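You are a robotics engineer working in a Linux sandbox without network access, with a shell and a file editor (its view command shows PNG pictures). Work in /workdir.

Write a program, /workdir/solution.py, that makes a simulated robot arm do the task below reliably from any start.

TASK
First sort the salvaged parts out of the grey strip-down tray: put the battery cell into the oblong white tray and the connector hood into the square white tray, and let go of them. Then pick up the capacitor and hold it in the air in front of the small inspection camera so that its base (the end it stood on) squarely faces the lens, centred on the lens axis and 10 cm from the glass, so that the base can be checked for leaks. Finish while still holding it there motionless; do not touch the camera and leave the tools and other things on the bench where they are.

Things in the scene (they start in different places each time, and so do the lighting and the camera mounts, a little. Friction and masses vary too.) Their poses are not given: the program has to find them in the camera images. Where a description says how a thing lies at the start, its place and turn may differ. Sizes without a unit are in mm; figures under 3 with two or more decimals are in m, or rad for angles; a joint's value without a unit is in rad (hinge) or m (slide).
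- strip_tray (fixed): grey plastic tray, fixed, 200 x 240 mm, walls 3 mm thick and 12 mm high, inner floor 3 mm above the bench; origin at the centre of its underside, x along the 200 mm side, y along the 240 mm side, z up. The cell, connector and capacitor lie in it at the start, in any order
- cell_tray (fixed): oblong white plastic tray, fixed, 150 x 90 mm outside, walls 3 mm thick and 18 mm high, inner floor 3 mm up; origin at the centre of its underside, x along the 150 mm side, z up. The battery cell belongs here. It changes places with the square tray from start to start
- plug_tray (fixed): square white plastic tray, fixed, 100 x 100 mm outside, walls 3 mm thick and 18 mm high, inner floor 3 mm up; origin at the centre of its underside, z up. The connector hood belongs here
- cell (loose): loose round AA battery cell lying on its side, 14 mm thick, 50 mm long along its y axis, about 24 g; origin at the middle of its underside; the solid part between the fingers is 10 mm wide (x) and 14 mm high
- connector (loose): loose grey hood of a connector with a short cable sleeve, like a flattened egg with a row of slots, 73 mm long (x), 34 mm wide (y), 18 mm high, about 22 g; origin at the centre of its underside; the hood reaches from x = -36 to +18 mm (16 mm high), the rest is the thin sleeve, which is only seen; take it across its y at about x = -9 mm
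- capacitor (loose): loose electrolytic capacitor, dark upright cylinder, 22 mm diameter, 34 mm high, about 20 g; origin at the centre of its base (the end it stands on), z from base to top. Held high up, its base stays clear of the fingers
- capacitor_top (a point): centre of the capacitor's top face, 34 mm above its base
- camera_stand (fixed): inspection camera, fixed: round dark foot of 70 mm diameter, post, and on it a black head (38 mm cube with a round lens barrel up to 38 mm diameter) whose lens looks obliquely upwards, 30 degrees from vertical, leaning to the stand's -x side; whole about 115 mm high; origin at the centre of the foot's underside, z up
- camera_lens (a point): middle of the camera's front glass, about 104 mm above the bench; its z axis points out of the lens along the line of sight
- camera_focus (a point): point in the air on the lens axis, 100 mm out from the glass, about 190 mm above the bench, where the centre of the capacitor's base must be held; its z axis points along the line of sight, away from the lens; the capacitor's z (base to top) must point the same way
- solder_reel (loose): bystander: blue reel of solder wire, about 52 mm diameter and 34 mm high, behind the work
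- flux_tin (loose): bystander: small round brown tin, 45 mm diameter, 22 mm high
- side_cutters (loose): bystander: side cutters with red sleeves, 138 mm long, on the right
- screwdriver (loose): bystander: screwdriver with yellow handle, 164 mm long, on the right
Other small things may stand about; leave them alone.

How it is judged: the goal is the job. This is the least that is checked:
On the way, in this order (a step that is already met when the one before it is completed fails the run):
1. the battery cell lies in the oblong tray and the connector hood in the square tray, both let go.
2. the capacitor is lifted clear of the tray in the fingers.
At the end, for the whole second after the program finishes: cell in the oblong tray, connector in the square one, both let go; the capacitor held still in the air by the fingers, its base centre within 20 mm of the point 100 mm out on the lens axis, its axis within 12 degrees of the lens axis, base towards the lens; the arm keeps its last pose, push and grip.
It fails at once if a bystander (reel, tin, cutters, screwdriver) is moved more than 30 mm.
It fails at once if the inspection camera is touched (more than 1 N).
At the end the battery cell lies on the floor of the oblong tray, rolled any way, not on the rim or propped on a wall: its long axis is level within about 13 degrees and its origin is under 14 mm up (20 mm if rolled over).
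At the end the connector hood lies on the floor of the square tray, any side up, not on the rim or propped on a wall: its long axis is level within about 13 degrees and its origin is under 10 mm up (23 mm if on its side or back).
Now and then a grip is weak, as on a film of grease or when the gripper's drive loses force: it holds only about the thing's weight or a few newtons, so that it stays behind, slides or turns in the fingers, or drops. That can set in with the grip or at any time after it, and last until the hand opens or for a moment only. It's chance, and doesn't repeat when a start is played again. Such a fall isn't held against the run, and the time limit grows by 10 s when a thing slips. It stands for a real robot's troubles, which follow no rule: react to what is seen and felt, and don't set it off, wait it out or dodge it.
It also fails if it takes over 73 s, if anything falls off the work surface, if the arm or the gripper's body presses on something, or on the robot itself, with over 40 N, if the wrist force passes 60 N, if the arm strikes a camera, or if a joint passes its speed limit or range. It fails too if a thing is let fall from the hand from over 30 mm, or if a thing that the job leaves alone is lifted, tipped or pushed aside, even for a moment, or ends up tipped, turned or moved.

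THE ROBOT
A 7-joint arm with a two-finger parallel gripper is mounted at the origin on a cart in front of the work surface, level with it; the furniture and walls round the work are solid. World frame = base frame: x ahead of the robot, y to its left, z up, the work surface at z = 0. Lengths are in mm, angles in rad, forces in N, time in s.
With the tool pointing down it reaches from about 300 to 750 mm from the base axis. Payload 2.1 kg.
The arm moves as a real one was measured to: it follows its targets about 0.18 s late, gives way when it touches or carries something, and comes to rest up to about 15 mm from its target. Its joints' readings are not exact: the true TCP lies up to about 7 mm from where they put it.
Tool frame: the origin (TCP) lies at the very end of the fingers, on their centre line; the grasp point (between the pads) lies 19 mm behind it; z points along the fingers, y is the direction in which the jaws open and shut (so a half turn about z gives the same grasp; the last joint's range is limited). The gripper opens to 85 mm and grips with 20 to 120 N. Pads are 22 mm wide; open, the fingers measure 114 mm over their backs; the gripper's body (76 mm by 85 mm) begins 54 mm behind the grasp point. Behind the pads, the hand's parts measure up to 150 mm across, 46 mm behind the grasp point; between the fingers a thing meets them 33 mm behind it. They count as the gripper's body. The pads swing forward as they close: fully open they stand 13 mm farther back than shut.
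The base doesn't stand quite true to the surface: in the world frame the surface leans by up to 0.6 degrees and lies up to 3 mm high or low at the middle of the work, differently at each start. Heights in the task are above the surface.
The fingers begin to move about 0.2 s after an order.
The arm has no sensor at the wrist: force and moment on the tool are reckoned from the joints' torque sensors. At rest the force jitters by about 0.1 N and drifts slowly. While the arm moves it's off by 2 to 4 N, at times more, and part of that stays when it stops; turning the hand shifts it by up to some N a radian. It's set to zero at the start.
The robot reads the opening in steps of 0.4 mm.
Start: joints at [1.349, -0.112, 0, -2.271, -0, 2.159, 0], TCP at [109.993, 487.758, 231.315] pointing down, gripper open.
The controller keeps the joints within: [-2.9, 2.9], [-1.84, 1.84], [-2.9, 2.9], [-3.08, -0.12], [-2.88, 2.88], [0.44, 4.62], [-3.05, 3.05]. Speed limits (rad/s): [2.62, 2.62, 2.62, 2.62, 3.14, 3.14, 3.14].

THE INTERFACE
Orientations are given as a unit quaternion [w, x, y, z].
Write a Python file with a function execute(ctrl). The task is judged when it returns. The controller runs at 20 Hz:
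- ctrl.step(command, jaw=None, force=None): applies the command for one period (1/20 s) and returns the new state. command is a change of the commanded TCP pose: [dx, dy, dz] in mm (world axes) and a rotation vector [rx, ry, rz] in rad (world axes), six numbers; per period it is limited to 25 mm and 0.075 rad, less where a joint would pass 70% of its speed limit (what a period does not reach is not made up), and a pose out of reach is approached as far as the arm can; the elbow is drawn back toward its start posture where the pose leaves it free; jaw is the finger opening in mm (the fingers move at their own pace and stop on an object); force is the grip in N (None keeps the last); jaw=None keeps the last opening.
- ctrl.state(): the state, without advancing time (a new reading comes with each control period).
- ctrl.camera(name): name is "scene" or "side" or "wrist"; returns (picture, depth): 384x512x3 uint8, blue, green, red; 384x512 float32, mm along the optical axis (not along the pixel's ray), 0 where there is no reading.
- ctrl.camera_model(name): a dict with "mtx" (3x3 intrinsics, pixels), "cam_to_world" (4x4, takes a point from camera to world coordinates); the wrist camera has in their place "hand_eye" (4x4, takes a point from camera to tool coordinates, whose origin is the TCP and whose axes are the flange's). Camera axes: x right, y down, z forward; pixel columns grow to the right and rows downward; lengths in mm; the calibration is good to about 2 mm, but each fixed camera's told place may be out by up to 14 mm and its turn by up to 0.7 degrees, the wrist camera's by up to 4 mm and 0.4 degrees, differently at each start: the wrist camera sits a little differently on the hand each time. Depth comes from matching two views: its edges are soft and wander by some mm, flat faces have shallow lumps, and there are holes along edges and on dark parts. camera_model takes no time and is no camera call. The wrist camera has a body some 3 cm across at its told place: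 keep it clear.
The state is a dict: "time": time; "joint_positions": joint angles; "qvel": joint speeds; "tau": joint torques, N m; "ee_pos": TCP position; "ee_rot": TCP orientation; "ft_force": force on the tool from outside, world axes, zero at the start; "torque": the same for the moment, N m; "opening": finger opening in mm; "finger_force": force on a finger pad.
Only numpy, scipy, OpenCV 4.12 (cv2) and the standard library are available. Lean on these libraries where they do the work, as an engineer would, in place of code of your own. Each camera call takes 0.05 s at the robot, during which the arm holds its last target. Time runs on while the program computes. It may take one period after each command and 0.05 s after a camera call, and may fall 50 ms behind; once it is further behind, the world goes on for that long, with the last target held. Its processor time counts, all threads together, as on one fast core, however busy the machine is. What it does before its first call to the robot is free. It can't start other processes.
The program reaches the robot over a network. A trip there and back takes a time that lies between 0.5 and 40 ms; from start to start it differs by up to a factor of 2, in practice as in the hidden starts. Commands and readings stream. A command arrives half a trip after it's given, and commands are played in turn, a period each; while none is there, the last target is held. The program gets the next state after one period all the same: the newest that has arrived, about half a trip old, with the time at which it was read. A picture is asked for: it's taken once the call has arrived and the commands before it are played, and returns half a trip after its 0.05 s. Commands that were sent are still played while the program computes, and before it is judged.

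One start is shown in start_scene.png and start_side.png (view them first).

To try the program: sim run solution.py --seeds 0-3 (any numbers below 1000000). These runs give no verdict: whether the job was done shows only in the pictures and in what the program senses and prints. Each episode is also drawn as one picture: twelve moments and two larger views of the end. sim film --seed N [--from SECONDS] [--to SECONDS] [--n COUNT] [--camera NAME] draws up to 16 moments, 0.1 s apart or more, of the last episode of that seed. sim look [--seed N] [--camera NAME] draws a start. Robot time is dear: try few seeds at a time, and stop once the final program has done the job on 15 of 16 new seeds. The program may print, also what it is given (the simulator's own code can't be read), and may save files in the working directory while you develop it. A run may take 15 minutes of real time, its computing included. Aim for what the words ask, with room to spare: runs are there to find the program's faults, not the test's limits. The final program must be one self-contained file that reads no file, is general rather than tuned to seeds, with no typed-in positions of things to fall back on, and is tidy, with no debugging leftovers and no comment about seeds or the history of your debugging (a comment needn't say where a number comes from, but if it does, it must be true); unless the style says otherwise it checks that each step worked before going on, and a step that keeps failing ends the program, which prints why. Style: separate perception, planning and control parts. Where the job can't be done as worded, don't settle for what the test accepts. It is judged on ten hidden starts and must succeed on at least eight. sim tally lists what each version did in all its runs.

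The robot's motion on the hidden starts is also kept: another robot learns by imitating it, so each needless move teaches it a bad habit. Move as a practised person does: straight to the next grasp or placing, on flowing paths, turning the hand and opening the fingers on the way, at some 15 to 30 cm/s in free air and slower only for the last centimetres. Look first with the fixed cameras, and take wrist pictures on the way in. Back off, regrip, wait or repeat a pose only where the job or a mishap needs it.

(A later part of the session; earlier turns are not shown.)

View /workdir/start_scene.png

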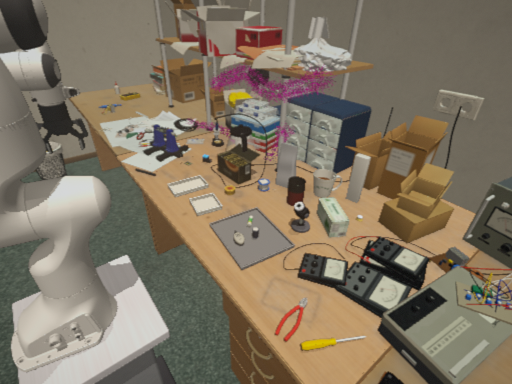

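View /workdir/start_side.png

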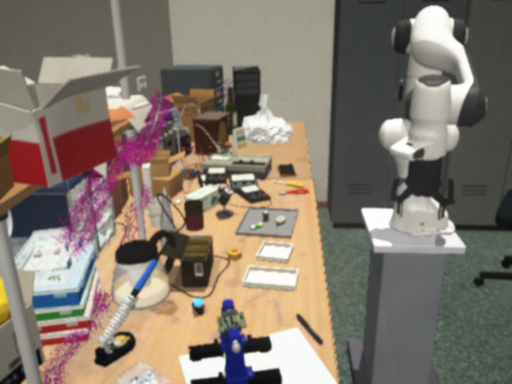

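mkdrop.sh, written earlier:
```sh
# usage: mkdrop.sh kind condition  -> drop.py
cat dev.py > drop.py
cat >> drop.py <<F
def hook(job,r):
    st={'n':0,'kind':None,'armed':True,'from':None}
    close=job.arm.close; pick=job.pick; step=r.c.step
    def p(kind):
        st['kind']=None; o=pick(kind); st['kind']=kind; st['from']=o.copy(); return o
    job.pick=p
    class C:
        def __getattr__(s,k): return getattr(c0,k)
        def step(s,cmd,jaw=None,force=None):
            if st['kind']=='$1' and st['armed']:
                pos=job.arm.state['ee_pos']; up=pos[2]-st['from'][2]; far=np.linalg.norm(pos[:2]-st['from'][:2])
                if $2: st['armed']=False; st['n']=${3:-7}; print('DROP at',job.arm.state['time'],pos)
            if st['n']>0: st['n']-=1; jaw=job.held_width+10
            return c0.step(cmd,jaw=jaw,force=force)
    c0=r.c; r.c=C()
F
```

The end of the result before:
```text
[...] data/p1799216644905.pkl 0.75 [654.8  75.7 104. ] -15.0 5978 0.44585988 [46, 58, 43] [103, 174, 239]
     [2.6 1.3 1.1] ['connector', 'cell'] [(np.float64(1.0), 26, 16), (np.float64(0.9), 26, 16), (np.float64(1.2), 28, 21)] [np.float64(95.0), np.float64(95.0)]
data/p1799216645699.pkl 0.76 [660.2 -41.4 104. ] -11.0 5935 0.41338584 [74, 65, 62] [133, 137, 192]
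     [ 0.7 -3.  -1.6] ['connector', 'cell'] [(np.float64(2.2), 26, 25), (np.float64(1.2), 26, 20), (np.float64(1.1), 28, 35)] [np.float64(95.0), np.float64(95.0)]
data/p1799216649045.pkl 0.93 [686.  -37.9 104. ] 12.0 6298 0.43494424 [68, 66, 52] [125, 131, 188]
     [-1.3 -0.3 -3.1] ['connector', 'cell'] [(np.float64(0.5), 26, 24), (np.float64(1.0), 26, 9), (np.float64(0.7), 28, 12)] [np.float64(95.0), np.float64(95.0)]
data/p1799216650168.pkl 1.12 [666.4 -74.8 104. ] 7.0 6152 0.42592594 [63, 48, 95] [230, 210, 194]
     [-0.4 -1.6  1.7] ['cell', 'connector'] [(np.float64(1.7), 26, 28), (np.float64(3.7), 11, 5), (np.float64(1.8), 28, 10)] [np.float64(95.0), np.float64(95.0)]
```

```bash
cd /workdir && time sim run dev.py --seeds 150-153
```

```text
seed 150: ran (22.43 s, 0.68 s of it while the program computed)
  peaks (forces smoothed over 0.04 s; joint_speed as a share of its limit): {'wrist_N': 5.42, 'joint_speed': 0.47}
  printed:
    done: the capacitor's base is seen 0.9 mm from the focus and 0.8 degrees from the lens axis
    azimuth scene/wrist [-20.3  -9.9] Hold(centre=array([ 1.,  0., -6.]), angle=np.float64(-0.008100676608083815))
    data/r217015052.pkl
seed 151: ran (21.86 s, 0.64 s of it while the program computed)
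  peaks (forces smoothed over 0.04 s; joint_speed as a share of its limit): {'wrist_N': 5.25, 'joint_speed': 0.39}
  printed:
    done: the capacitor's base is seen 2.1 mm from the focus and 0.4 degrees from the lens axis
    azimuth scene/wrist [13.3 10.1] Hold(centre=array([ 1.7,  0. , -4.6]), angle=np.float64(-0.014747192308250062))
    data/r217019488.pkl
seed 152: ran (23.82 s, 0.67 s of it while the program computed)
  peaks (forces smoothed over 0.04 s; joint_speed as a share of its limit): {'wrist_N': 6.35, 'joint_speed': 0.34}
  printed:
    done: the capacitor's base is seen 3.4 mm from the focus and 0.8 degrees from the lens axis
    azimuth scene/wrist [-3.8 -3.7] Hold(centre=array([ 0.7,  0. , -5.8]), angle=np.float64(-0.0059757201773475805))
    data/r217021632.pkl
seed 153: ran (22.96 s, 0.83 s of it while the program computed)
  peaks (forces smoothed over 0.04 s; joint_speed as a share of its limit): {'wrist_N': 5.87, 'joint_speed': 0.28}
  printed:
    done: the capacitor's base is seen 1.7 mm from the focus and 0.9 degrees from the lens axis
    azimuth scene/wrist [12.7  9.6] Hold(centre=array([ 0.8,  0. , -5.6]), angle=np.float64(-0.012470352556682305))
    data/r217023617.pkl
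seed 150 drawn, picture: /workdir/pics/film_56_150.png
seed 151 drawn, picture: /workdir/pics/film_56_151.png
seed 152 drawn, picture: /workdir/pics/film_56_152.png
seed 153 drawn, picture: /workdir/pics/film_56_153.png
4 run

real	1m20.121s
user	0m0.052s
sys	0m0.008s
```

View /workdir/pics/film_56_150.png

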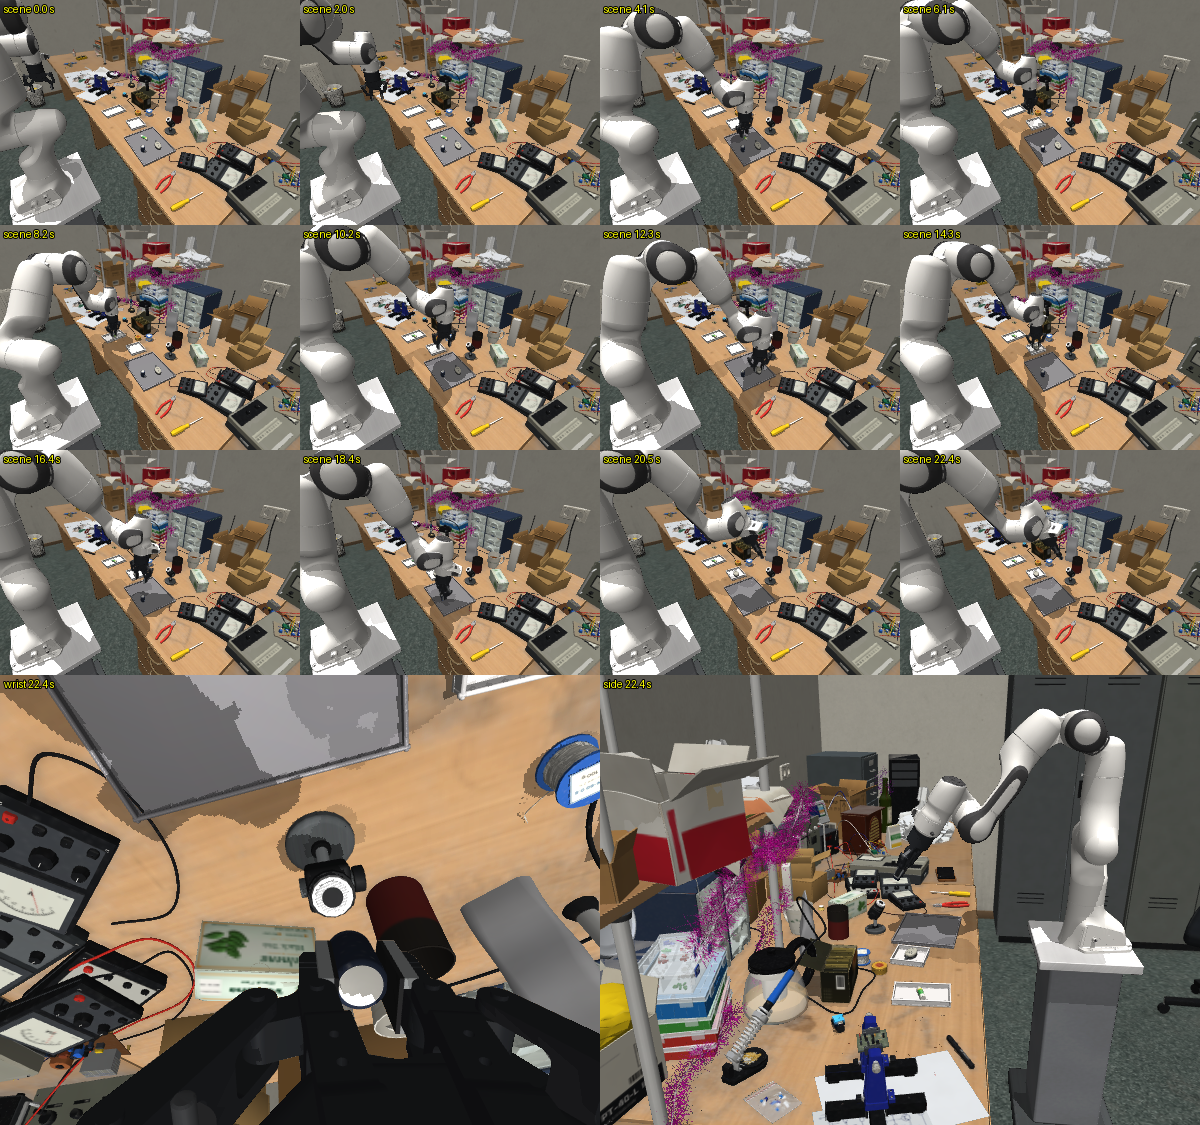

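```bash
cd /workdir && sh mkdrop.sh connector "up>0.5" 5 && cp drop.py drop_a.py && cat dev.py > weak.py && cat >> weak.py <<'F'
def hook(job,r):
    st={'on':False,'used':False}
    c0=r.c
    def fake(s):
        if st['on']:
            s=dict(s); s['finger_force']=2.0
        return s
    class C:
        def __getattr__(s,k): return getattr(c0,k)
        def state(s): return fake(c0.state())
        def step(s,cmd,jaw=None,force=None):
            if job.hold is not None and not st['used'] and job.arm.state['ee_pos'][2]>170:
                st['on']=st['used']=True; print('WEAK at',job.arm.state['time'])
            if st['on'] and jaw>5: st['on']=False
            return fake(c0.step(cmd,jaw=jaw,force=force))
    r.c=C()
F
sim run drop_a.py --seeds 154; sim run weak.py --seeds 155
```

```text
seed 154: ran (26.06 s, 0.47 s of it while the program computed)
  peaks (forces smoothed over 0.04 s; joint_speed as a share of its limit): {'wrist_N': 6.03, 'joint_speed': 0.32}
  printed:
    DROP at 11.575 [484.1  69.7   8.5]
    12.2 s: the connector slipped out of the fingers
    done: the capacitor's base is seen 2.3 mm from the focus and 1.0 degrees from the lens axis
    azimuth scene/wrist [11.9 16.1] Hold(centre=array([ 1.2,  0. , -3.8]), angle=np.float64(-0.0029302898872011836))
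    data/r217121948.pkl
seed 154 drawn, picture: /workdir/pics/film_57_154.png
1 run
seed 155: ran (29.17 s, 0.5 s of it while the program computed)
  peaks (forces smoothed over 0.04 s; joint_speed as a share of its limit): {'wrist_N': 5.35, 'joint_speed': 0.42}
  printed:
    WEAK at 19.5167
    22.1 s: the capacitor was set down for a new grip, as its grip was giving way
    done: the capacitor's base is seen 3.0 mm from the focus and 0.9 degrees from the lens axis
    azimuth scene/wrist [-9.3 -7.8] Hold(centre=array([-0.4,  0. , -5.3]), angle=np.float64(-0.027878186128364863))
    data/r217204470.pkl
seed 155 drawn, picture: /workdir/pics/film_58_155.png
1 run
```

```bash
cd /workdir && python3 rep.py data/r217204470.pkl 18 29 4 | cut -c1-170; sh mkdrop.sh connector "far>110" ; sim run drop.py --seeds 9
```

View /workdir/pics/film_58_155.png

```text
18.17 v   5 [557.5  94.2  19.6] e [ 0.5  0.1 -0.3] [ 0.2 -0.4  0.5] trim [2.  1.3 3.2] F [ 0.4  0.4 -0.9] 38.1 0
18.37 v   4 [558.1  94.8  20. ] e [-0.3 -0.5 -0.9] [-0.  -0.3  0.5] trim [2.  1.3 3.2] F [-0.2  1.2 -2.8] 20.4 39
18.57 v   2 [558.   95.4  19.9] e [-0.2 -1.2 -0.7] [-0.2 -0.3  0.6] trim [2.  1.1 3. ] F [ 2.2 -0.4 -2. ] 20.4 39
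18.77 v  87 [560.4  96.3  29. ] e [-2.1 -1.9  0.5] [-0.5  0.2  0.6] trim [1.7 0.6 2.9] F [ 0.  -0.7 -2.9] 20.4 39
18.97 v 197 [558.6  96.3  60.9] e [-1.2 -2.5  3.1] [-0.8  0.5  0.3] trim [ 1.  -0.3  3.7] F [ 0.2  1.1 -2.4] 20.4 39
19.17 v 230 [561.4  91.4 104.8] e [-0.3 -2.4  0.5] [-0.9  0.5  0. ] trim [ 0.9 -1.1  4.4] F [ 0.4  1.7 -1. ] 20.4 39
19.37 v 224 [570.7  77.5 147.4] e [-1.8 -2.6 -3.3] [-0.7  0.5 -0.1] trim [ 0.6 -2.   3.7] F [ 1.7  1.9 -2.2] 20.4 39
19.57 v 196 [582.1  55.6 181.3] e [-0.6 -1.3 -2.9] [-0.2 -0.5 -0.2] trim [ 0.4 -2.6  2.5] F [ 0.2 -0.2 -0.6] 20.4 2
19.83 v 109 [597.6  27.5 205.2] e [-0.5  0.5 -1. ] [ 0.3 -0.6 -0.1] trim [ 0.1 -2.7  2.4] F [ 0.1  1.6 -1.8] 20.4 2
20.03 v  25 [600.4  18.5 210.7] e [ 1.6 -1.3  2.5] [ 0.4 -0.7 -0. ] trim [ 0.3 -2.9  2.8] F [-1.1  1.4 -2.3] 20.4 2
20.23 v  65 [595.   17.4 209.4] e [-0.3  0.   3. ] [ 0.4  0.3 -0.1] trim [ 0.7 -3.2  3.9] F [ 1.3  0.9 -2. ] 20.4 2
20.43 v 133 [576.5  21.  198.3] e [0.1 3.6 2.4] [0.6 0.7 0.6] trim [ 0.6 -2.2  5. ] F [1.6 0.5 0.4] 20.4 2
20.63 v 170 [556.2  29.4 176.5] e [ 0.9  2.4 -1.7] [0.4 0.9 1.3] trim [ 0.8 -1.1  5. ] F [ 1.3 -1.1 -0.1] 20.4 2
20.83 v 184 [540.9  36.  144.8] e [-0.9  1.1 -3.5] [0.5 0.8 1.1] trim [ 0.8 -0.7  3.8] F [ 1.8  0.8 -0.2] 20.4 2
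21.10 v 168 [525.6  38.9  95.3] e [3.1 1.5 0.8] [ 0.7 -0.4  0.6] trim [ 1.1 -0.3  3.5] F [ 1.4 -0.5 -1.8] 20.4 2
21.30 v 148 [525.9  39.4  63.8] e [ 3.   1.  -0.2] [ 0.6 -0.7  0.3] trim [2.3 0.1 3.6] F [ 0.1 -0.1 -0.3] 20.4 2
21.50 v  99 [530.5  39.   41.4] e [ 0.3  0.4 -0.9] [ 0.5 -0.6  0.2] trim [2.9 0.2 3.5] F [ 0.9 -0.1 -1.1] 20.4 2
21.70 v  63 [531.5  38.7  26. ] e [-2.1  0.6 -0.6] [ 0.4 -0.5  0.2] trim [2.3 0.3 3.2] F [-0.5  0.4 -0.8] 20.4 2
21.90 v   9 [531.4  38.8  19.5] e [-1.8  0.5  0.4] [ 0.3 -0.4  0.1] trim [1.7 0.4 3.2] F [-0.2  1.2  2.6] 20.4 39
22.10 v   2 [531.7  39.   19.5] e [-2.3  0.3 -1.1] [ 0.2 -0.3  0.2] trim [0.9 0.4 3. ] F [ 0.5 -0.2  0.3] 25.4 0
22.30 v   7 [530.8  39.3  18.5] e [-1.5  0.  -0.3] [ 0.1 -0.3  0.2] trim [0.3 0.4 2.9] F [ 1.5  0.2 -0.3] 34.3 0
22.50 v  41 [530.3  39.5  21.7] e [-0.8 -0.2  0.8] [ 0.  -0.2  0.2] trim [0.  0.4 2.9] F [ 0.4  0.5 -2.7] 34.3 0
22.70 v 122 [529.7  40.   40.3] e [-0.7 -0.6  2. ] [-0.1  0.6  0.2] trim [-0.2  0.4  3.4] F [ 0.9  0.1 -3.2] 39.3 0
22.90 v 142 [528.7  40.7  68.6] e [ 0.7 -1.3  1.4] [-0.4  0.7  0.2] trim [-0.1  0.1  4.1] F [ 1.4  0.1 -2.2] 60.1 0
23.10 v  92 [528.1  41.2  91.2] e [ 1.5 -1.8 -1.3] [-0.6  0.7  0.3] trim [ 0.2 -0.4  4. ] F [ 1.3  0.8 -1.9] 60.1 0
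23.30 v  26 [529.6  41.5 101.2] e [ 0.3 -2.2 -2.2] [-0.8  0.6  0.3] trim [ 0.5 -1.1  3.3] F [ 0.9  1.9 -2.1] 60.1 0
23.56 v   2 [529.5  41.5 101.8] e [-0.1 -2.2 -0.9] [-0.8  0.5  0.3] trim [ 0.5 -1.9  2.9] F [ 1.5  1.1 -2.4] 60.1 0
23.76 v  18 [529.   40.8 100.7] e [ 0.3 -2.  -0.9] [-0.8  0.3  0. ] trim [ 0.5 -2.6  2.7] F [ 1.5  2.  -1.3] 50.4 0
24.02 v 110 [531.1  38.3  81.6] e [ 0.5 -1.  -0.3] [-0.7 -0.6 -1.3] trim [ 0.7 -3.1  2.5] F [ 0.8 -0.1  0.8] 50.0 0
24.23 v 123 [531.6  37.3  57.8] e [ 0.5 -0.1 -0.1] [-0.5 -0.8 -1.1] trim [ 0.9 -3.1  2.5] F [ 0.8 -0.4 -0.9] 50.0 0
24.43 v  95 [531.8  36.2  36. ] e [0.5 1.  0.8] [-0.2 -0.7 -0.7] trim [ 0.9 -3.   2.5] F [-0.3 -1.1 -0.2] 50.0 0
24.62 v  46 [531.8  35.6  23.2] e [0.7 1.8 1. ] [-0.1 -0.6 -0.3] trim [ 1.1 -2.5  2.8] F [ 1.4 -0.3 -0.6] 50.0 0
24.82 v   7 [532.1  35.6  19.1] e [0.5 2.  0.2] [ 0.  -0.4 -0.2] trim [ 1.2 -1.8  2.9] F [ 0.9 -0.2  0.6] 45.4 0
25.02 v   9 [532.7  36.1  19.6] e [ 0.   1.4 -0.6] [ 0.  -0.3 -0.1] trim [ 1.2 -1.7  2.9] F [ 0.9 -0.3  0. ] 20.4 39
25.23 v   2 [532.8  36.5  19.6] e [-0.3  1.1 -1. ] [ 0.  -0.2 -0.1] trim [ 1.2 -1.4  2.7] F [ 0.5 -0.6 -1.3] 20.4 39
25.43 v  56 [534.4  36.9  24.2] e [-1.2  0.7 -0.1] [ 0.  -0.  -0.1] trim [ 1.  -1.2  2.5] F [-0.2  0.5 -2.3] 20.4 39
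25.62 v 177 [533.2  37.5  50.1] e [-1.1  0.1  3.2] [-0.   0.4 -0.2] trim [ 0.5 -1.2  3.2] F [ 0.2  0.4 -3.4] 20.4 39
25.82 v 228 [536.9  37.4  92.9] e [ 0.2 -1.8  2. ] [-0.2  0.5 -0.3] trim [ 0.5 -1.4  4.3] F [ 1.2  0.4 -2.1] 20.4 39
26.02 v 226 [550.1  31.8 136.8] e [-0.9 -3.5 -2.7] [-0.2  0.6 -0.4] trim [ 0.4 -2.5  3.9] F [ 0.7 -0.3 -0.5] 20.4 39
26.23 v 198 [566.2  20.4 173.5] e [ 1.  -2.3 -3.1] [ 0.  -0.4 -0.3] trim [ 0.5 -3.6  2.8] F [ 0.3  1.3 -1. ] 20.4 39
26.43 v 142 [585.6   8.3 196.4] e [ 0.5 -0.3 -1.4] [ 0.2 -0.4 -0.1] trim [ 0.6 -3.9  2. ] F [-0.9  0.7 -0.6] 20.4 39
26.62 v  91 [603.1  -2.5 205.2] e [-0.   1.1  0.2] [ 0.5 -0.3 -0. ] trim [ 0.6 -3.7  2. ] F [0.1 1.  0.1] 20.4 39
26.82 v  49 [613.3  -9.  203.7] e [2.4 1.2 1.5] [ 0.6 -0.2  0.1] trim [ 1.1 -3.3  2.1] F [-0.5  0.1 -0.6] 20.4 39
27.09 v   5 [617.8 -10.7 201.6] e [2.9 0.2 4.8] [ 0.3 -0.6  0.1] trim [ 2.1 -3.2  3.4] F [-0.9  1.1  0.2] 20.4 39
27.29 v   8 [618.3 -10.9 202.3] e [2.5 0.3 4.2] [ 0.3 -0.6  0.2] trim [ 3.1 -3.2  5. ] F [-0.4  0.4 -1.3] 20.4 39
27.49 v  22 [619.5 -11.6 205.8] e [0.1 1.1 1.8] [ 0.2 -0.3  1. ] trim [ 3.5 -3.   6.1] F [ 0.2 -0.1 -1.6] 20.4 39
27.69 v   3 [620.2 -12.1 207.5] e [-1.6  1.7 -0.6] [ 0.1 -0.1  1.2] trim [ 3.4 -2.9  6.2] F [-0.5  0.6 -2. ] 20.4 39
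seed 9: ran (30.69 s, 0.58 s of it while the program computed)
  peaks (forces smoothed over 0.04 s; joint_speed as a share of its limit): {'wrist_N': 6.7, 'joint_speed': 0.46}
  printed:
    DROP at 6.2 [526.6  44.7 102. ]
    7.0 s: the connector slipped out of the fingers
    done: the capacitor's base is seen 4.1 mm from the focus and 1.2 degrees from the lens axis
    azimuth scene/wrist [-22. -17.] Hold(centre=array([ 0. ,  0. , -6.1]), angle=np.float64(-0.014791699946092826))
    data/r217304277.pkl
seed 9 drawn, picture: /workdir/pics/film_59_9.png
1 run
```

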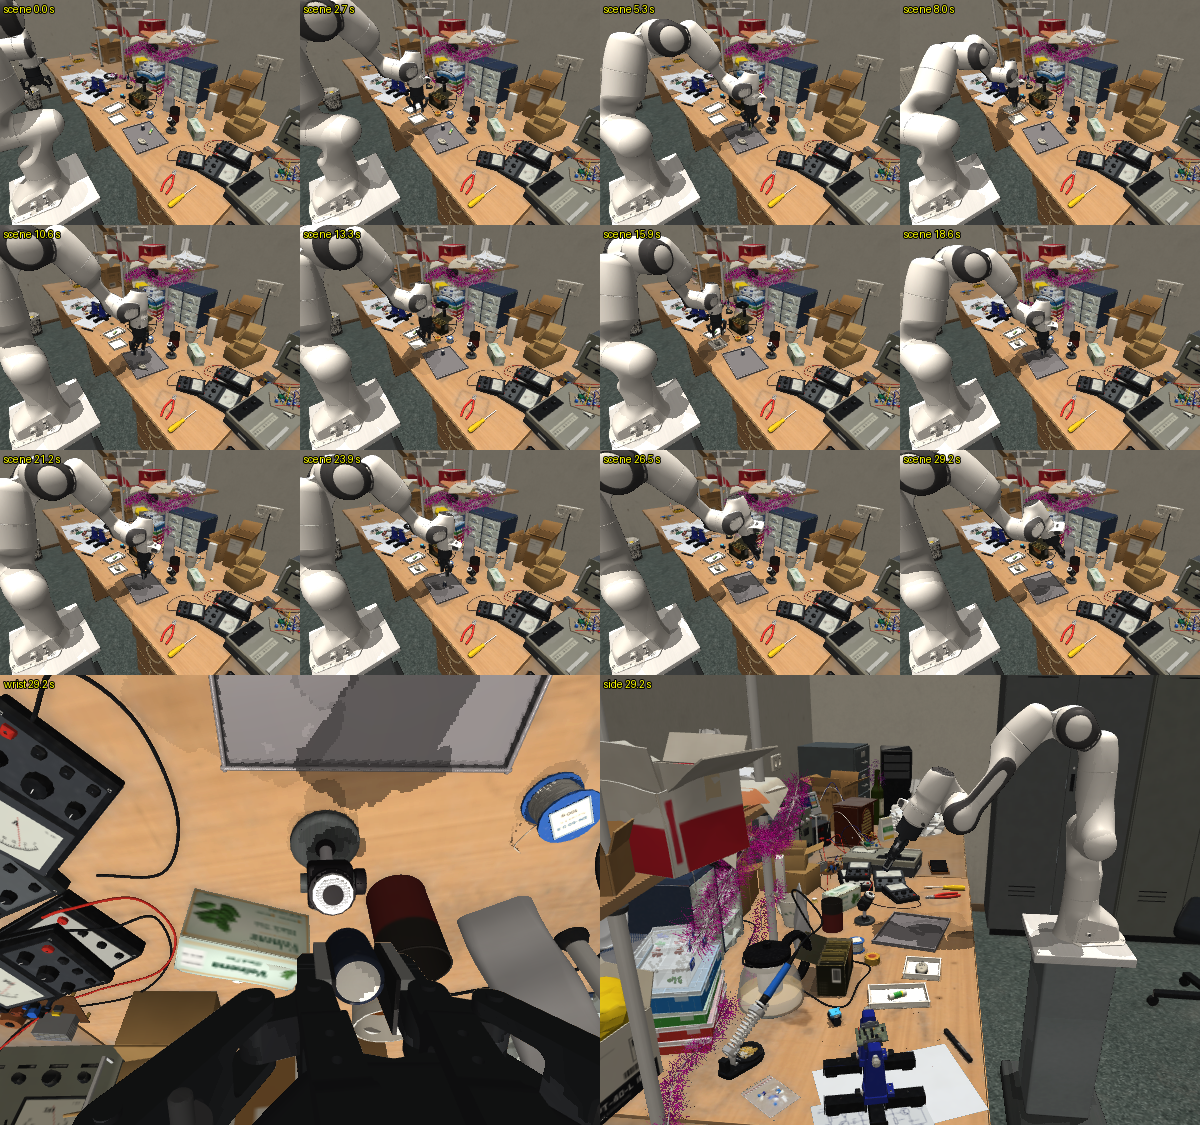

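```bash
cd /workdir && sim run solution.py --seeds 200-203
```

```text
seed 200: ran (23.28 s, 0.55 s of it while the program computed)
  peaks (forces smoothed over 0.04 s; joint_speed as a share of its limit): {'wrist_N': 6.18, 'joint_speed': 0.36}
  printed:
    done: the capacitor's base is seen 3.6 mm from the focus and 0.9 degrees from the lens axis
seed 201: ran (24.12 s, 0.78 s of it while the program computed)
  peaks (forces smoothed over 0.04 s; joint_speed as a share of its limit): {'wrist_N': 5.51, 'joint_speed': 0.44}
  printed:
    done: the capacitor's base is seen 1.5 mm from the focus and 0.4 degrees from the lens axis
seed 202: ran (23.58 s, 0.55 s of it while the program computed)
  peaks (forces smoothed over 0.04 s; joint_speed as a share of its limit): {'wrist_N': 5.97, 'joint_speed': 0.44}
  printed:
    done: the capacitor's base is seen 3.2 mm from the focus and 0.4 degrees from the lens axis
seed 203: ran (23.04 s, 0.58 s of it while the program computed)
  peaks (forces smoothed over 0.04 s; joint_speed as a share of its limit): {'wrist_N': 6.27, 'joint_speed': 0.37}
  printed:
    done: the capacitor's base is seen 0.6 mm from the focus and 0.7 degrees from the lens axis
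seed 200 drawn, picture: /workdir/pics/film_63_200.png
seed 201 drawn, picture: /workdir/pics/film_63_201.png
seed 202 drawn, picture: /workdir/pics/film_63_202.png
seed 203 drawn, picture: /workdir/pics/film_63_203.png
4 run
```

```bash
cd /workdir && cat > ends.py <<'E'
import sys,cv2,glob,numpy as np
t=[]
for s in sys.argv[1:]:
    f=sorted(glob.glob(f'pics/film_*_{s}.png'),key=lambda f:int(f.split('_')[1]))[-1]
    im=cv2.imread(f); w=cv2.resize(im[675:,:600],(400,300)); sd=cv2.resize(im[835:1035,820:1020],(300,300),interpolation=cv2.INTER_CUBIC)
    x=np.hstack([w,sd]); cv2.putText(x,s,(5,290),0,0.8,(0,255,255),2); t.append(x)
cv2.imwrite('v.png',np.vstack([np.hstack(t[i:i+2]) for i in range(0,len(t),2)]))
E
python3 ends.py 200 201 202 203
```

View /workdir/v.png

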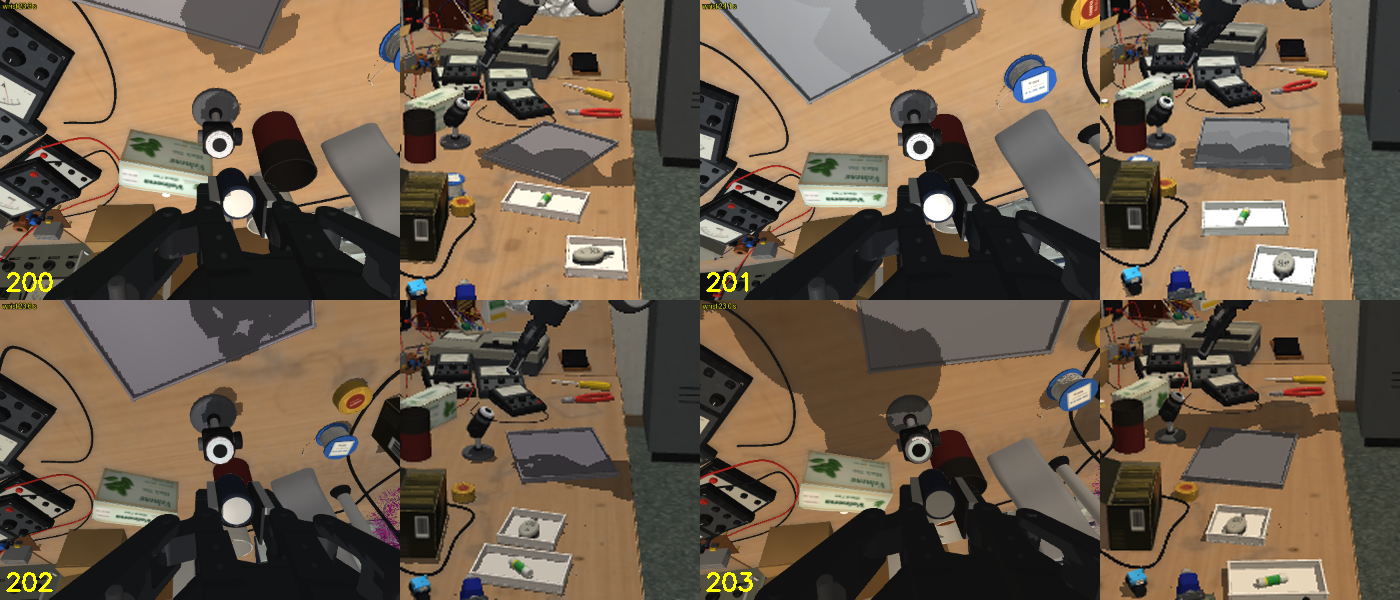

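```bash
cd /workdir && sim run solution.py --seeds 204-209 | grep -v drawn && python3 ends.py 204 205 206 207 208 209
```

View /workdir/v.png

```text
seed 204: ran (25.4 s, 0.58 s of it while the program computed)
  peaks (forces smoothed over 0.04 s; joint_speed as a share of its limit): {'wrist_N': 5.92, 'joint_speed': 0.26}
  printed:
    5.2 s: the connector slipped out of the fingers
    done: the capacitor's base is seen 2.3 mm from the focus and 1.4 degrees from the lens axis
seed 205: ran (28.65 s, 0.48 s of it while the program computed)
  peaks (forces smoothed over 0.04 s; joint_speed as a share of its limit): {'wrist_N': 5.59, 'joint_speed': 0.4}
  printed:
    21.6 s: the capacitor was set down for a new grip, as its grip was giving way
    done: the capacitor's base is seen 3.5 mm from the focus and 0.8 degrees from the lens axis
seed 206: ran (22.37 s, 0.65 s of it while the program computed)
  peaks (forces smoothed over 0.04 s; joint_speed as a share of its limit): {'wrist_N': 5.74, 'joint_speed': 0.32}
  printed:
    done: the capacitor's base is seen 3.6 mm from the focus and 1.3 degrees from the lens axis
seed 207: ran (22.62 s, 0.62 s of it while the program computed)
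  peaks (forces smoothed over 0.04 s; joint_speed as a share of its limit): {'wrist_N': 5.72, 'joint_speed': 0.36}
  printed:
    done: the capacitor's base is seen 3.4 mm from the focus and 0.4 degrees from the lens axis
seed 208: ran (24.43 s, 0.55 s of it while the program computed)
  peaks (forces smoothed over 0.04 s; joint_speed as a share of its limit): {'wrist_N': 3.95, 'joint_speed': 0.4}
  printed:
    3.7 s: the cell is not where it was expected
    done: the capacitor's base is seen 4.2 mm from the focus and 1.1 degrees from the lens axis
seed 209: ran (21.44 s, 0.62 s of it while the program computed)
  peaks (forces smoothed over 0.04 s; joint_speed as a share of its limit): {'wrist_N': 5.68, 'joint_speed': 0.29}
  printed:
    done: the capacitor's base is seen 4.6 mm from the focus and 1.2 degrees from the lens axis
6 run
```

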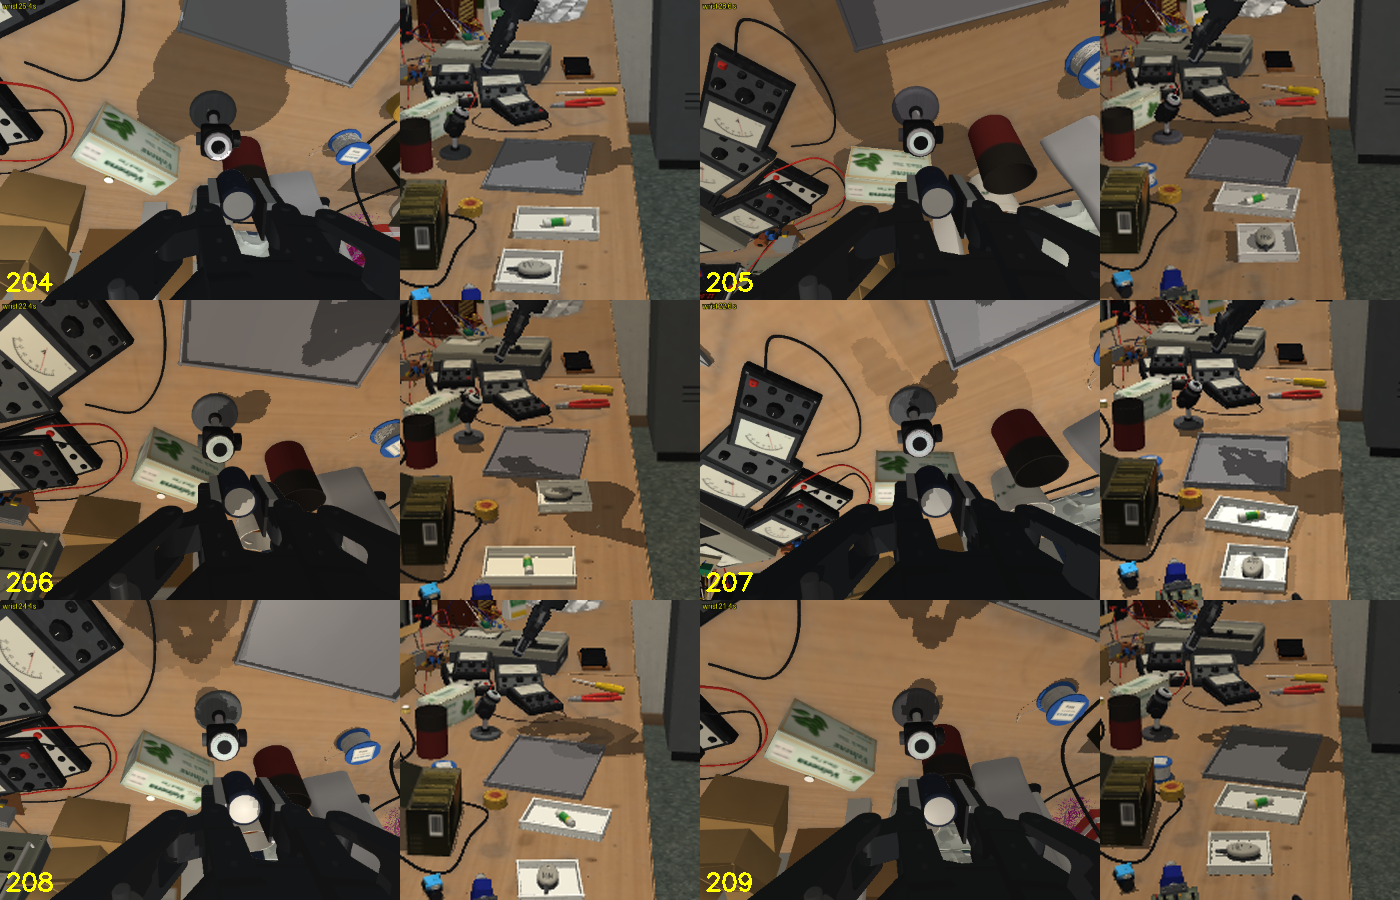

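```bash
cd /workdir && sim film --seed 204 --from 3.8 --to 8.3 --n 12 --camera wrist; sim film --seed 205 --from 17.5 --to 22 --n 16 --camera wrist; sim run dev.py --seeds 208
```

```text
picture: /workdir/pics/part_1_204.png
picture: /workdir/pics/part_2_205.png
seed 208: ran (24.65 s, 0.72 s of it while the program computed)
  peaks (forces smoothed over 0.04 s; joint_speed as a share of its limit): {'wrist_N': 4.03, 'joint_speed': 0.4}
  printed:
    3.8 s: the cell is not where it was expected
    done: the capacitor's base is seen 4.2 mm from the focus and 0.5 degrees from the lens axis
    azimuth scene/wrist [3.2 6.7] Hold(centre=array([ 0.5,  0. , -6.4]), angle=np.float64(-0.020144604297764684))
    data/r217640397.pkl
seed 208 drawn, picture: /workdir/pics/film_70_208.png
1 run
```

View /workdir/pics/part_1_204.png

View /workdir/pics/part_2_205.png

```bash
cd /workdir && cat sheet.py; python3 sheet.py 217640397:0:6
```

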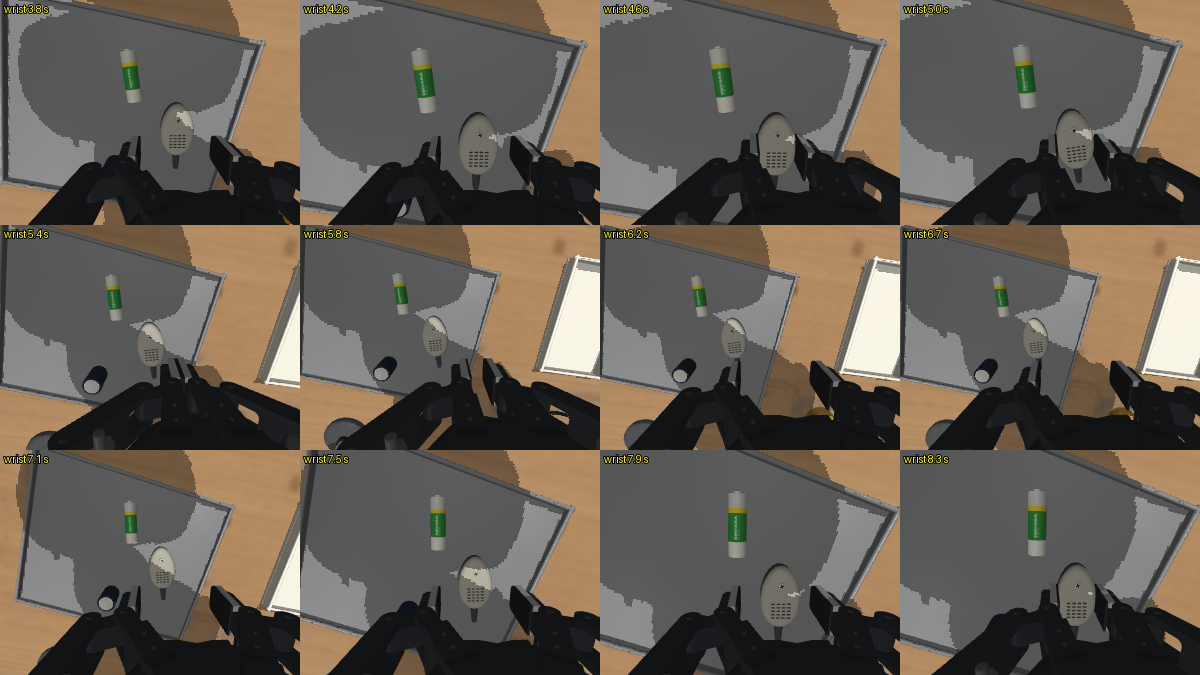

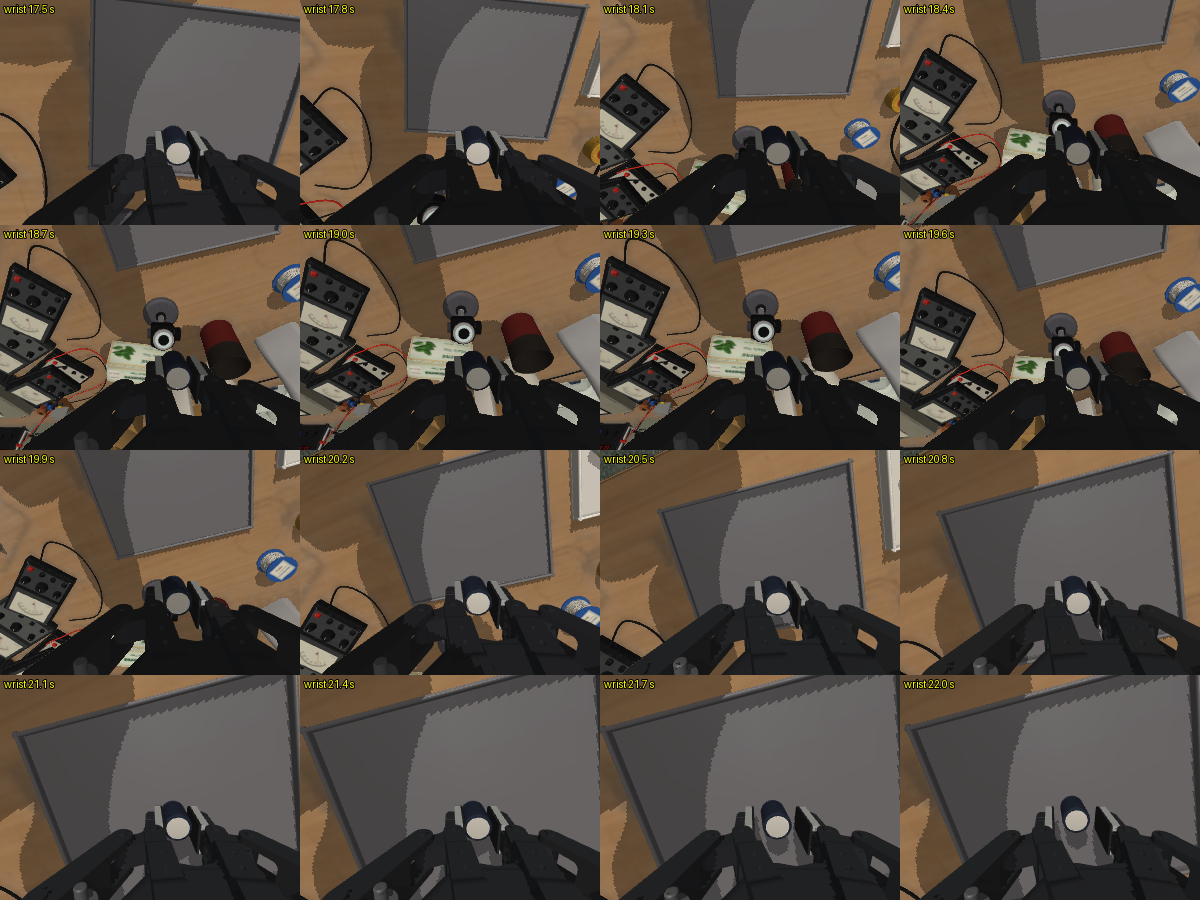

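```text
from rep import *
T=[]
for a in sys.argv[1:]:
    f,t0,t1=a.split(':');t=[]
    for tm,im,v,B,h in views(load('data/r'+f+'.pkl')):
        if float(t0)<=tm<=float(t1):
            im=im.copy();cv2.putText(im,f'{f} {tm:.2f}',(5,25),0,.7,(0,255,255),2)
            m=cv2.resize(v.upper_faces().astype(np.uint8),None,fx=2,fy=2,interpolation=0);cv2.drawContours(im,cv2.findContours(m,cv2.RETR_EXTERNAL,1)[0],-1,(0,0,255),1);T.append(im)
            print(f,round(tm,2),{k:(p.centre,round(np.degrees(p.yaw)),round(np.degrees(p.slope)),p.on_edge,round(float(p.support),1)) for k,p in find_parts(v,B,v.tool_pose[:3,3],350).items()})
while len(T)%4:T.append(T[0]*0)
cv2.imwrite('v.png',np.vstack([np.hstack(T[i:i+4]) for i in range(0,len(T),4)]))
217640397 2.9 {}
217640397 3.31 {'cell': (array([565.3,  86. ,  22.8]), 125, 0, False, 8.3), 'capacitor': (array([514.5,  61.2,  42.3]), 47, 0, False, 7.9)}
217640397 3.67 {'connector': (array([556.1,   6.2,  24.1]), 138, 0, np.False_, 7.3), 'capacitor': (array([515.6,  56.3,  40.9]), 177, 0, False, 6.6)}
217640397 3.84 {'connector': (array([556. ,   6.2,  24. ]), 138, 0, np.False_, 7.3)}
217640397 5.16 {'connector': (array([556.3,   5.9,  24.4]), 138, 0, np.False_, 7.6), 'cell': (array([567.1,  83.5,  21.7]), 126, 0, False, 7.2), 'capacitor': (array([515.6,  58.2,  41.1]), 175, 2, False, 6.8)}
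217640397 5.62 {'connector': (array([556.4,   6. ,  24.2]), 138, 0, np.False_, 7.4), 'cell': (array([566.7,  83.9,  21.4]), 126, 0, False, 7.0), 'capacitor': (array([516.3,  58.2,  41. ]), 170, 1, False, 6.6)}
```

View /workdir/v.png

```bash
cd /workdir && sim run dev.py --seeds 205; cat rep.py
```

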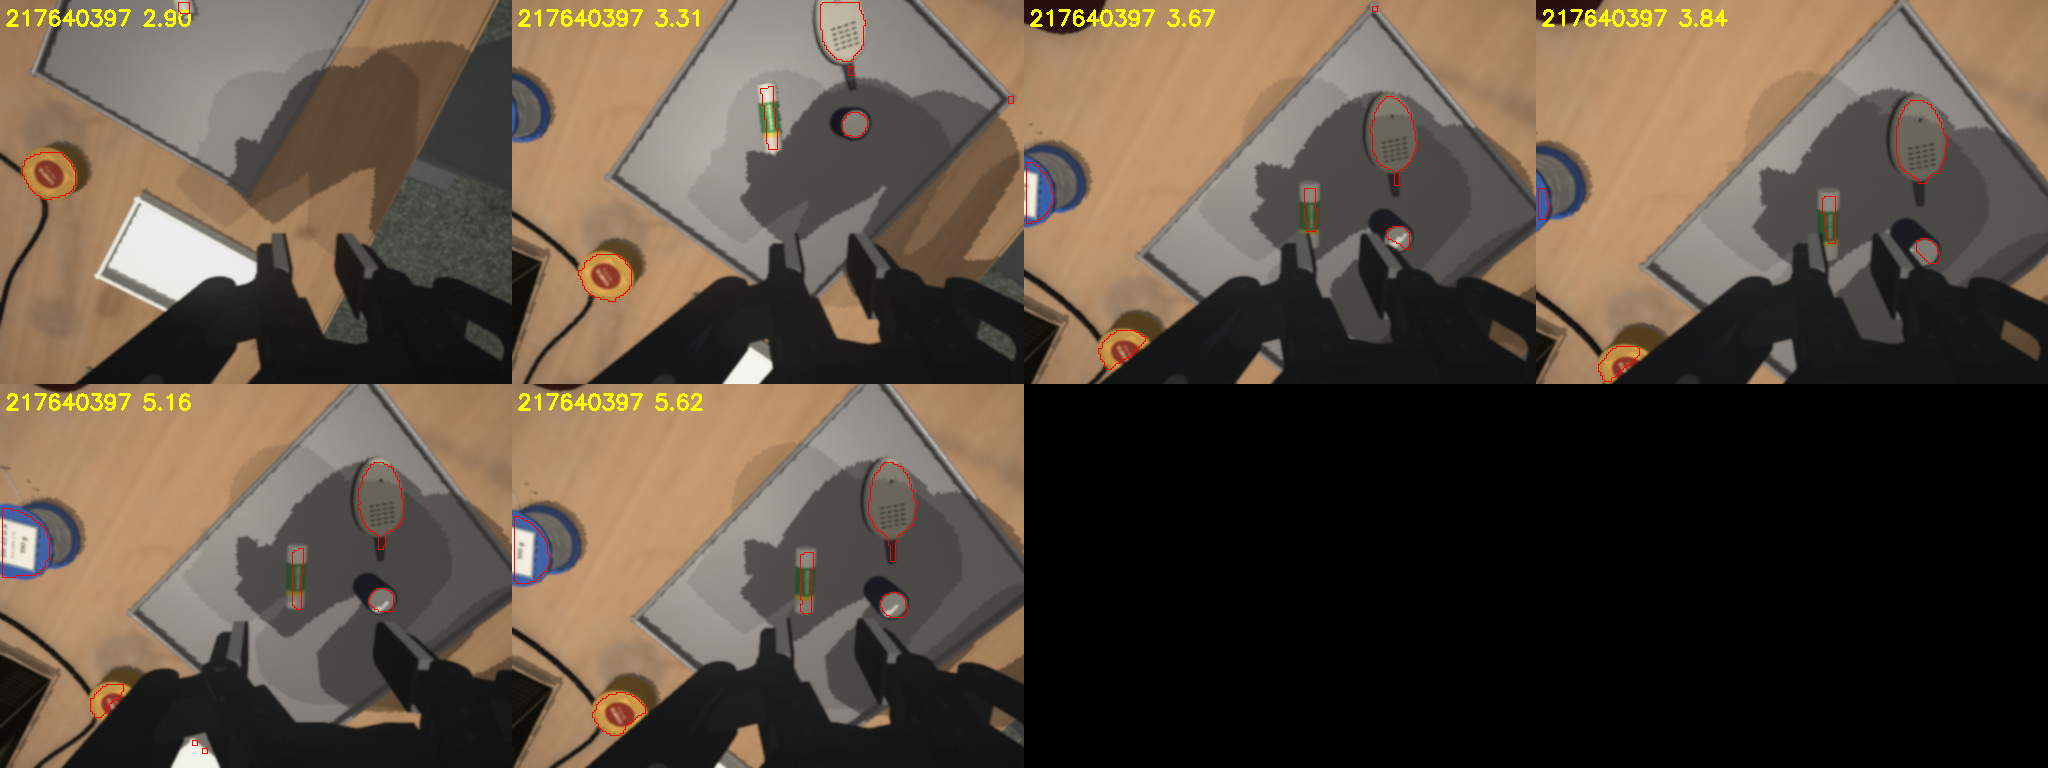

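```text
seed 205: ran (21.02 s, 0.53 s of it while the program computed)
  peaks (forces smoothed over 0.04 s; joint_speed as a share of its limit): {'wrist_N': 5.3, 'joint_speed': 0.4}
  printed:
    done: the capacitor's base is seen 3.0 mm from the focus and 0.9 degrees from the lens axis
    azimuth scene/wrist [-21.6 -19. ] Hold(centre=array([ 0.9,  0. , -5.6]), angle=np.float64(-0.015109874585013606))
    data/r217725930.pkl
seed 205 drawn, picture: /workdir/pics/film_71_205.png
1 run
import pickle,sys,glob,os
exec(open('solution.py').read())
np.set_printoptions(precision=1,suppress=True,linewidth=200)
def load(f=None):
    return pickle.load(open(f or max(glob.glob('data/r*.pkl'),key=os.path.getmtime),'rb'))
def views(D):
    for i,T,b in D['views']:
        tr,pa,le,lv,ho=pickle.loads(b)
        B=Bench({t['kind']:Tray(**t) for t in tr},{t['kind']:Part(**t) for t in pa},Lens(**le),np.zeros((0,3)),lv)
        n,(im,dep),st=D['pics'][i]
        yield st['time'],im,WristView(im,dep,D['wrist_m']['mtx'],D['he'],T,B),B,ho and Hold(**ho)
if __name__=='__main__':
    D=load(sys.argv[1] if len(sys.argv)>1 and sys.argv[1]!='-' else None)
    a,b,k=map(float,sys.argv[2:5]) if len(sys.argv)>2 else (0,0,1)
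    L=D['log']
    for i,(s,c,j,e,ref,tr) in enumerate(L):
        if a<=s['time']<=b and i%k==0 and i:
            p=L[i-1][0];v=np.linalg.norm(s['ee_pos']-p['ee_pos'])/(s['time']-p['time'])
            print(f"{s['time']:.2f} v{v:4.0f}",s['ee_pos'],'e',e[:3],np.degrees(e[3:]),'trim',tr[:3],'F',s['ft_force'],f"{s['opening']:.1f} {s['finger_force']:.0f}")
    t=[]
    for tm,im,v,B,h in views(D):
        im=im.copy();cv2.putText(im,f'{tm:.2f}',(5,25),0,.8,(0,255,255),2)
        f=cv2.resize(v.upper_faces().astype(np.uint8),None,fx=2,fy=2,interpolation=0);cv2.drawContours(im,cv2.findContours(f,cv2.RETR_EXTERNAL,1)[0],-1,(0,0,255),1)
        t.append(im)
    while len(t)%4:t.append(t[0]*0)
    cv2.imwrite('v.png',np.vstack([np.hstack(t[i:i+4]) for i in range(0,len(t),4)]))
```

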